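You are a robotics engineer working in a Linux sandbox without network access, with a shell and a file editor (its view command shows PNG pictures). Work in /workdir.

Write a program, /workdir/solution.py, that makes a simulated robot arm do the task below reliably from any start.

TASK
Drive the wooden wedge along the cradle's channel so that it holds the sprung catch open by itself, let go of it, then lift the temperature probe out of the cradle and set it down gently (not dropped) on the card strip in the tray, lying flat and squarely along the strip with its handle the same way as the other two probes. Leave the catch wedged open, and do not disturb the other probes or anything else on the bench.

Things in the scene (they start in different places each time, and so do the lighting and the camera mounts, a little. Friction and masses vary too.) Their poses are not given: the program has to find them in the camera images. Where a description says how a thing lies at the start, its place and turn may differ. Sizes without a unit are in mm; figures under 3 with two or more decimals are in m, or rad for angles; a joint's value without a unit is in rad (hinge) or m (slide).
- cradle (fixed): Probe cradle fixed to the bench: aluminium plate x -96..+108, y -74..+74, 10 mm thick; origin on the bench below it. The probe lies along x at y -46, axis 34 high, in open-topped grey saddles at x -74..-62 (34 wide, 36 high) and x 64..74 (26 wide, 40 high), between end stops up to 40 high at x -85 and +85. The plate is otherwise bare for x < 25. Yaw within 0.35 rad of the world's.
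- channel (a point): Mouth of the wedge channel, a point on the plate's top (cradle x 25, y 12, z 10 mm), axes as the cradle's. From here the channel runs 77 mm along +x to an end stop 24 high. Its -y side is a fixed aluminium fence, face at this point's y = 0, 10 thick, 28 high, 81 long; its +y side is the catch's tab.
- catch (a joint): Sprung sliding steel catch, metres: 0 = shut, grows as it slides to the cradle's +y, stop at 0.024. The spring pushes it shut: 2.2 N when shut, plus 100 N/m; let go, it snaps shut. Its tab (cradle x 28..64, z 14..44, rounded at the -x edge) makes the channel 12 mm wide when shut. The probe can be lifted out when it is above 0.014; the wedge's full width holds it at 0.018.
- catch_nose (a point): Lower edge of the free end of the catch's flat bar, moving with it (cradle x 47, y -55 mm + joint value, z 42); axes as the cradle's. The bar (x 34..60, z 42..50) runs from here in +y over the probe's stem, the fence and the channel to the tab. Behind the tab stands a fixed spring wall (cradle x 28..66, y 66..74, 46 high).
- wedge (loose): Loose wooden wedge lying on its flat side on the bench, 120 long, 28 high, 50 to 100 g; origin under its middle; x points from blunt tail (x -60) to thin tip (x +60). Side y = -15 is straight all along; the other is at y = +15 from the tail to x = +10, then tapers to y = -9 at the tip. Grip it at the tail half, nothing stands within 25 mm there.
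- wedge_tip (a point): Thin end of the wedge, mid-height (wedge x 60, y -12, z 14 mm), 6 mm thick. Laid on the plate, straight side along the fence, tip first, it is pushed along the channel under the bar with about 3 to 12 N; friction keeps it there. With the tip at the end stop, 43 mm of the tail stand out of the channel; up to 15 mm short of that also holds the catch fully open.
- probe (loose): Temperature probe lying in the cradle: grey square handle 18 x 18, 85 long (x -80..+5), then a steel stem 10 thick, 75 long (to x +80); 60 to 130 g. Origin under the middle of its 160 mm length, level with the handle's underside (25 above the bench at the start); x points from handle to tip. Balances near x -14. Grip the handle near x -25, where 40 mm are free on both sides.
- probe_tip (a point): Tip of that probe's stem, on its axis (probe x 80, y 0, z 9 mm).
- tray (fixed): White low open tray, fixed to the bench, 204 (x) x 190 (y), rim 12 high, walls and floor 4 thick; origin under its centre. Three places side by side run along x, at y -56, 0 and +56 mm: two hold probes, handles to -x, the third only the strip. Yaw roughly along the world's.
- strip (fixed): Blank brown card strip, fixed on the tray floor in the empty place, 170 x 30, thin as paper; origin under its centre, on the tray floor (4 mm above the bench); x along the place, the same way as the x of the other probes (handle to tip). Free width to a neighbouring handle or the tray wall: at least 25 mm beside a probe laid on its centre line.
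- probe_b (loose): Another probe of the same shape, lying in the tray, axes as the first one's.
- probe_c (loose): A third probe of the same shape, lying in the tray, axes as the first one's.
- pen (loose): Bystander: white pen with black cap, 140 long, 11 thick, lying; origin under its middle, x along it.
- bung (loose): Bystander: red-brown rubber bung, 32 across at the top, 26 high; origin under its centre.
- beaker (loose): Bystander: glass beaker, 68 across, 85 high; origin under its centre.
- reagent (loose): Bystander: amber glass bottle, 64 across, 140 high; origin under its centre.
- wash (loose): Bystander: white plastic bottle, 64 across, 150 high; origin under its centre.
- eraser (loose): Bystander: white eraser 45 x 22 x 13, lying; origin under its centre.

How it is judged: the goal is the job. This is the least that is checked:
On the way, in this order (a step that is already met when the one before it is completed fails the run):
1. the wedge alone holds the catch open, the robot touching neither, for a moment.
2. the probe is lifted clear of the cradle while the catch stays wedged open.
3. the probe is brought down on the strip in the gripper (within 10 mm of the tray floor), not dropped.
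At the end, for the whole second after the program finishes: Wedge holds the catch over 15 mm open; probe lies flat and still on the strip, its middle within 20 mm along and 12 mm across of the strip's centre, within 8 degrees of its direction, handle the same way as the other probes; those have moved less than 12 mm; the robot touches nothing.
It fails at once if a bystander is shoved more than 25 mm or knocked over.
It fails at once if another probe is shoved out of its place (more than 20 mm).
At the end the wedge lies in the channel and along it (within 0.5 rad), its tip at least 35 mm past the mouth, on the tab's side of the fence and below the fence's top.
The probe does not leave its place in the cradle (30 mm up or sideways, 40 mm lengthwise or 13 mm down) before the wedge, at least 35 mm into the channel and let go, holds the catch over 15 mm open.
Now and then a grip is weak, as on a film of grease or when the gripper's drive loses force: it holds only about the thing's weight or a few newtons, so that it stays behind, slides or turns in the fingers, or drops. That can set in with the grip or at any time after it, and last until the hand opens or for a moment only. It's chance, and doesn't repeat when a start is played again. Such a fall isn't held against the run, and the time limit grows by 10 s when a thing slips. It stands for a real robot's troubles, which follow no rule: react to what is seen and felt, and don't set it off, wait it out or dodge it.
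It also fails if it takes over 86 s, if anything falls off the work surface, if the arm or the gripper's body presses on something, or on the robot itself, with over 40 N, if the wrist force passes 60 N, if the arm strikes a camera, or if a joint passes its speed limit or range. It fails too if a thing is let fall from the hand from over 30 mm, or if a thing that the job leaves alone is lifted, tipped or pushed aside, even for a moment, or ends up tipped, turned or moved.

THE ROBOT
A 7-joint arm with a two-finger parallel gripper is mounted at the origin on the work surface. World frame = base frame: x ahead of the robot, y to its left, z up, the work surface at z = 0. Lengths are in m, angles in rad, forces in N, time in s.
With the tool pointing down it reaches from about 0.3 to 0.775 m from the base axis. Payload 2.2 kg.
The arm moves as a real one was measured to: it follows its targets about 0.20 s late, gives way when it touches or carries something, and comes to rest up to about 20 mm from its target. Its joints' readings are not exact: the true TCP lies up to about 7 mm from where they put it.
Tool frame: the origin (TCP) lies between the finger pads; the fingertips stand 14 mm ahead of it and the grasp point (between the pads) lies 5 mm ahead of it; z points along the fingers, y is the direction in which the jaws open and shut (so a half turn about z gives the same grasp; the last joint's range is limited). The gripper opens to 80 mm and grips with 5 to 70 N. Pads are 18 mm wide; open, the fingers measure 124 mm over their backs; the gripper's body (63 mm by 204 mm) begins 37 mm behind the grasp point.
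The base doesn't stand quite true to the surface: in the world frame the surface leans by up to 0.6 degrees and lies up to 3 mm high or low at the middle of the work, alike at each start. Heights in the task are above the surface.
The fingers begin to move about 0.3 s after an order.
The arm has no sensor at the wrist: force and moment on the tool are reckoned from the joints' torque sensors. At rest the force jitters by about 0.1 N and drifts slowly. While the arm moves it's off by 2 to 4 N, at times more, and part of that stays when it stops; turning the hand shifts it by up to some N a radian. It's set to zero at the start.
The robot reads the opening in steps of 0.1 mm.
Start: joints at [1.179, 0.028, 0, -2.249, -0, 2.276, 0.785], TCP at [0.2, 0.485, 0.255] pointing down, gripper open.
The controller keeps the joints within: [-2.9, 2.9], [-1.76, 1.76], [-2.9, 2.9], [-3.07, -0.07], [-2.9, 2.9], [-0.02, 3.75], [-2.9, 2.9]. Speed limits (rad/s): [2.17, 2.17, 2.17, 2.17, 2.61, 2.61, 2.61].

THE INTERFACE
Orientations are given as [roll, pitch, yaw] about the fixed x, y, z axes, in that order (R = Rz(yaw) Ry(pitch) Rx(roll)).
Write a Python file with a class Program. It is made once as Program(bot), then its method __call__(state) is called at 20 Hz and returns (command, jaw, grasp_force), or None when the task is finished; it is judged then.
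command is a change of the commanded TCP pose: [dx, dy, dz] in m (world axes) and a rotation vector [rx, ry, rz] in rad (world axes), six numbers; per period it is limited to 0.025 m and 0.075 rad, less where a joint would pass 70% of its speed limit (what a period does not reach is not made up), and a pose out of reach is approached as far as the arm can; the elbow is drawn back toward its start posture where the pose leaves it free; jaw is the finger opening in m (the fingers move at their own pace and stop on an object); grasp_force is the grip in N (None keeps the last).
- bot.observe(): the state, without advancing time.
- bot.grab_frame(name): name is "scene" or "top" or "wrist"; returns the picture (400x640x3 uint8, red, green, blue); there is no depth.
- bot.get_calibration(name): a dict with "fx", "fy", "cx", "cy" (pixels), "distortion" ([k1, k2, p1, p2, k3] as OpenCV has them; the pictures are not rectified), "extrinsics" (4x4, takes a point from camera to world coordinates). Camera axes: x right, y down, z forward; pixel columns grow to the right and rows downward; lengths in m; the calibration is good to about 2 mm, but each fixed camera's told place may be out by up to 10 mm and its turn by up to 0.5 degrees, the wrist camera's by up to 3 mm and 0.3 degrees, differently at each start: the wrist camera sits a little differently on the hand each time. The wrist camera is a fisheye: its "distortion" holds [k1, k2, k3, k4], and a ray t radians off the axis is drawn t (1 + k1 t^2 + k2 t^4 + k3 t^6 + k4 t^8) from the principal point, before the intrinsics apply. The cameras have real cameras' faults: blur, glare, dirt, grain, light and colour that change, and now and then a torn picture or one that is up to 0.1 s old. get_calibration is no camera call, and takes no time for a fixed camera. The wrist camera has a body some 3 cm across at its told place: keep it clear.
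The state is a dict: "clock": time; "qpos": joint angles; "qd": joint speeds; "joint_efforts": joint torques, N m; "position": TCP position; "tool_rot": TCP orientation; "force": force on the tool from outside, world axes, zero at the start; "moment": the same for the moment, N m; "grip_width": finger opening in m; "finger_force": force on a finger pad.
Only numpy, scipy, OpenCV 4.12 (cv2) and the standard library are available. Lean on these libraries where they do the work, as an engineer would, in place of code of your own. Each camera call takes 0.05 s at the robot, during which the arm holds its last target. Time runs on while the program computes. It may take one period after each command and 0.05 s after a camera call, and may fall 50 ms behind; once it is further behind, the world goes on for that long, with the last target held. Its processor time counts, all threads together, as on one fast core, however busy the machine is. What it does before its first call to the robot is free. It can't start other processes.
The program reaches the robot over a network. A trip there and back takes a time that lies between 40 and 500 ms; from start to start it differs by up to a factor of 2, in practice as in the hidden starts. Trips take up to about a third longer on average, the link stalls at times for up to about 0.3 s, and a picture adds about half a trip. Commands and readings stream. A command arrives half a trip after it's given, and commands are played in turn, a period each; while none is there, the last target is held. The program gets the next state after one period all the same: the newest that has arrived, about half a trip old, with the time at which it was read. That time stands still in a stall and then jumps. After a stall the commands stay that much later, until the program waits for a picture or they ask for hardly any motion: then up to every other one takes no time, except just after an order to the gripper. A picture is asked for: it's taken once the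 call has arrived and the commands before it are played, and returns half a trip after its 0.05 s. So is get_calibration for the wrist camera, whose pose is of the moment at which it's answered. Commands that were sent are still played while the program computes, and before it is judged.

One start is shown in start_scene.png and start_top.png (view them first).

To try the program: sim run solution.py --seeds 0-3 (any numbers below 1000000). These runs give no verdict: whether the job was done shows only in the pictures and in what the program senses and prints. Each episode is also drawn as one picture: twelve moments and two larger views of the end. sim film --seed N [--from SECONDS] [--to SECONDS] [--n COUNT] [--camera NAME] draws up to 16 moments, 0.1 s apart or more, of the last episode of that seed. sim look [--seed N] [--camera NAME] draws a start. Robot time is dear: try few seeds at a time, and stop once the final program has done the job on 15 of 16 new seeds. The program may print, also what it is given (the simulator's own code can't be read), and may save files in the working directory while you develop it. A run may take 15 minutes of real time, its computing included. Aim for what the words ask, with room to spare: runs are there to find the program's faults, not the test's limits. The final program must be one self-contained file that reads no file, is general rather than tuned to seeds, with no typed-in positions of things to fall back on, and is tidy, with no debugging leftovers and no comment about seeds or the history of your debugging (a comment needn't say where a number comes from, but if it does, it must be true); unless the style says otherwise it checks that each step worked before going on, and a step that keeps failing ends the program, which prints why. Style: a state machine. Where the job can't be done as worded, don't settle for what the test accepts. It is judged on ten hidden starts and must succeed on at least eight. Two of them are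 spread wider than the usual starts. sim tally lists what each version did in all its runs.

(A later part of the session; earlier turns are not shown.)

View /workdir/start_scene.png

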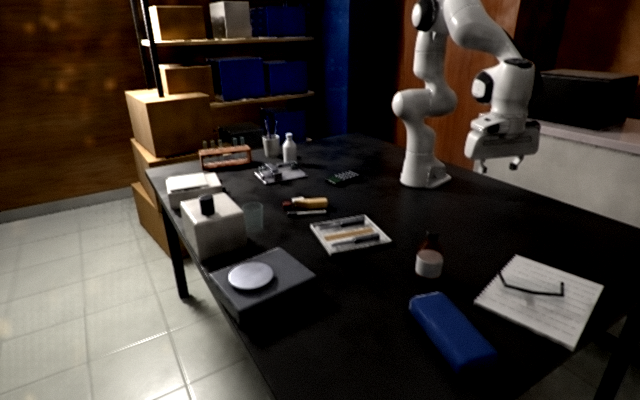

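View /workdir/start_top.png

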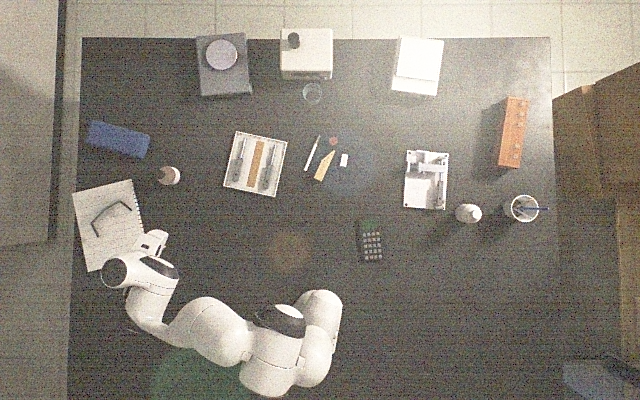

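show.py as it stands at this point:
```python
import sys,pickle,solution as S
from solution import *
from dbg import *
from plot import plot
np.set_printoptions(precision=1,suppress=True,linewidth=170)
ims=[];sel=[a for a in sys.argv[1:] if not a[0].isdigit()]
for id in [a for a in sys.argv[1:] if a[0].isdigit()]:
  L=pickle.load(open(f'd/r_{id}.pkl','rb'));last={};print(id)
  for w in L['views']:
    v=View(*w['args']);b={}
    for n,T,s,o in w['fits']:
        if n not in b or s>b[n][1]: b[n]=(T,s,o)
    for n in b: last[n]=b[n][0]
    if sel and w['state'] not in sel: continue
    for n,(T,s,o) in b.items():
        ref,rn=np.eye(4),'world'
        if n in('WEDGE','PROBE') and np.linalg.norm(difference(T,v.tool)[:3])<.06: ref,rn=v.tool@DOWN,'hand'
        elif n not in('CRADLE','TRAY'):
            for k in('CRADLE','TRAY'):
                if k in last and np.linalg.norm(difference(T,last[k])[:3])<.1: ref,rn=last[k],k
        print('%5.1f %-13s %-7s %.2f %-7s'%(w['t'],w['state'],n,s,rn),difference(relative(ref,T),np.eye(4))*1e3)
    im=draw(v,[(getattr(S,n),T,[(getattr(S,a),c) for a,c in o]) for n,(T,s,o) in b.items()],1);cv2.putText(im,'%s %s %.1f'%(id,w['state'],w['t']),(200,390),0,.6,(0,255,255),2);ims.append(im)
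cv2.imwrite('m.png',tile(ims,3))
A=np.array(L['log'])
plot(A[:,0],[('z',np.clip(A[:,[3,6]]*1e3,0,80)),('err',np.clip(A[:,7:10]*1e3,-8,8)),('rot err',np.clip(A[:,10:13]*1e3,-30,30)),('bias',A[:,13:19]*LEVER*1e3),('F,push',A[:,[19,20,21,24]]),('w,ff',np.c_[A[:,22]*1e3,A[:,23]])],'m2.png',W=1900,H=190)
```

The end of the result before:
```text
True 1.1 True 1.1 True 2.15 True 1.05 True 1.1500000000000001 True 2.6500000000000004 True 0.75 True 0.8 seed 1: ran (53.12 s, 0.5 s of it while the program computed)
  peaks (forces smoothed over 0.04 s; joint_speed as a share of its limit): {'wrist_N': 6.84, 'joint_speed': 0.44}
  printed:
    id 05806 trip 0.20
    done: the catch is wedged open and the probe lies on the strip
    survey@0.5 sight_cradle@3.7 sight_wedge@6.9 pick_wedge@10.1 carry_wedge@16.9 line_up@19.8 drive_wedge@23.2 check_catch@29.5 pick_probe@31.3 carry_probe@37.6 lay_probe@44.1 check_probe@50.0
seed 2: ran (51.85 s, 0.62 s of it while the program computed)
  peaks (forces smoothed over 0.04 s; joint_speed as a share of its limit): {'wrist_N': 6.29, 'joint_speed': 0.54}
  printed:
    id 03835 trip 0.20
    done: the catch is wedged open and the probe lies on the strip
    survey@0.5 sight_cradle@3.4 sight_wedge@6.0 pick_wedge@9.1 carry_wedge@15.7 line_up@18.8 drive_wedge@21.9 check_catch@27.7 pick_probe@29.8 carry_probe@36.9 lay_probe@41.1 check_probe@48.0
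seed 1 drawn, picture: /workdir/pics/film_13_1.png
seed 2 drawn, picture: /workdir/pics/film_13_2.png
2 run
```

```bash
cd /workdir; python3 show.py 05806 03835
```

View /workdir/m.png

View /workdir/m2.png

```text
05806
  3.7 survey        TRAY    0.97 world   [510.8 332.7   3.3  -4.4   0.6 -78.2]
  6.9 sight_cradle  CRADLE  0.90 world   [ 469.3 -320.     2.5   -1.4    1.3  298. ]
 10.1 sight_wedge   WEDGE   0.98 world   [447.1 -97.7   6.4   0.    0.1  96.5]
 16.9 pick_wedge    WEDGE   0.95 hand    [ 30.8   2.2 -21.9  -0.1   4.5   0.6]
 21.6 line_up       WEDGE   0.95 hand    [ 30.5   0.  -23.1  -0.   13.1   1.4]
 21.6 line_up       CRADLE  0.58 world   [ 471.  -318.1    2.1   -1.5    1.2  305.1]
 31.3 check_catch   CRADLE  0.91 world   [ 471.9 -318.5    0.7   -2.1    1.5  301.1]
 31.3 check_catch   WEDGE   0.85 CRADLE  [40.8 28.1 12.3 -0.7  4.7  5.9]
 31.3 check_catch   CATCH   0.86 CRADLE  [-0.3 19.2  1.2 -0.  -0.1 -3.1]
 37.6 pick_probe    PROBE   0.61 hand    [ 21.3  -0.4 -15.8   0.1 -23.5  -1. ]
 44.1 carry_probe   PROBE   0.67 hand    [ 17.7  -0.5 -16.2   0.    0.7  -0.6]
 44.1 carry_probe   TRAY    0.98 world   [504.2 330.8   3.1  -4.3  -2.4 -79.4]
 44.1 carry_probe   STRIP   0.97 TRAY    [-0.6 -0.3  2.8  0.  -0.  -1.3]
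 51.7 check_probe   TRAY    0.98 world   [504.1 329.5   0.8  -4.2  -2.8 -79.2]
 51.7 check_probe   PROBE   0.60 TRAY    [ 3.9  0.2  6.   0.2  0.3 -2.1]
03835
  3.4 survey        TRAY    0.86 world   [ 475.5 -286.1    6.2    2.3   -2.  -336.3]
  6.0 sight_cradle  CRADLE  0.90 world   [ 459.9  150.2    0.5   -1.5   -3.4 -304.3]
  9.1 sight_wedge   WEDGE   0.98 world   [462.9 -70.5   7.1  -0.    0.1 401.1]
 15.7 pick_wedge    WEDGE   0.97 hand    [ 32.6   0.4 -23.   -0.   18.1   2.5]
 20.7 line_up       WEDGE   0.96 hand    [ 32.6  -0.3 -23.    0.   32.3   3. ]
 20.7 line_up       CRADLE  0.68 world   [ 458.7  152.8    1.9   -1.7   -3.4 -298.3]
 29.8 check_catch   CRADLE  0.88 world   [ 459.3  150.3    0.7   -2.1   -4.4 -302. ]
 29.8 check_catch   WEDGE   0.96 CRADLE  [41.3 27.2 13.3  4.2 31.2 14.5]
 29.8 check_catch   CATCH   0.74 CRADLE  [-0.1 18.3  1.3 -0.  -0.1  0.1]
 36.9 pick_probe    PROBE   0.64 hand    [ 17.3  -0.3 -17.6   0.    4.4   1.5]
 41.1 carry_probe   PROBE   0.59 hand    [ 17.4  -0.2 -17.8   0.  -11.9   0.6]
 41.1 carry_probe   TRAY    0.98 world   [ 475.5 -288.8    1.4    1.1   -2.3 -330. ]
 41.1 carry_probe   STRIP   0.99 TRAY    [  0.1 -55.3   3.5   0.    0.1  -1.4]
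 50.5 check_probe   TRAY    0.99 world   [ 476.3 -288.9    0.1    0.2   -1.7 -330. ]
 50.5 check_probe   PROBE   0.79 TRAY    [ -2.4 -60.3   0.7   0.1   0.1  -0.7]
```

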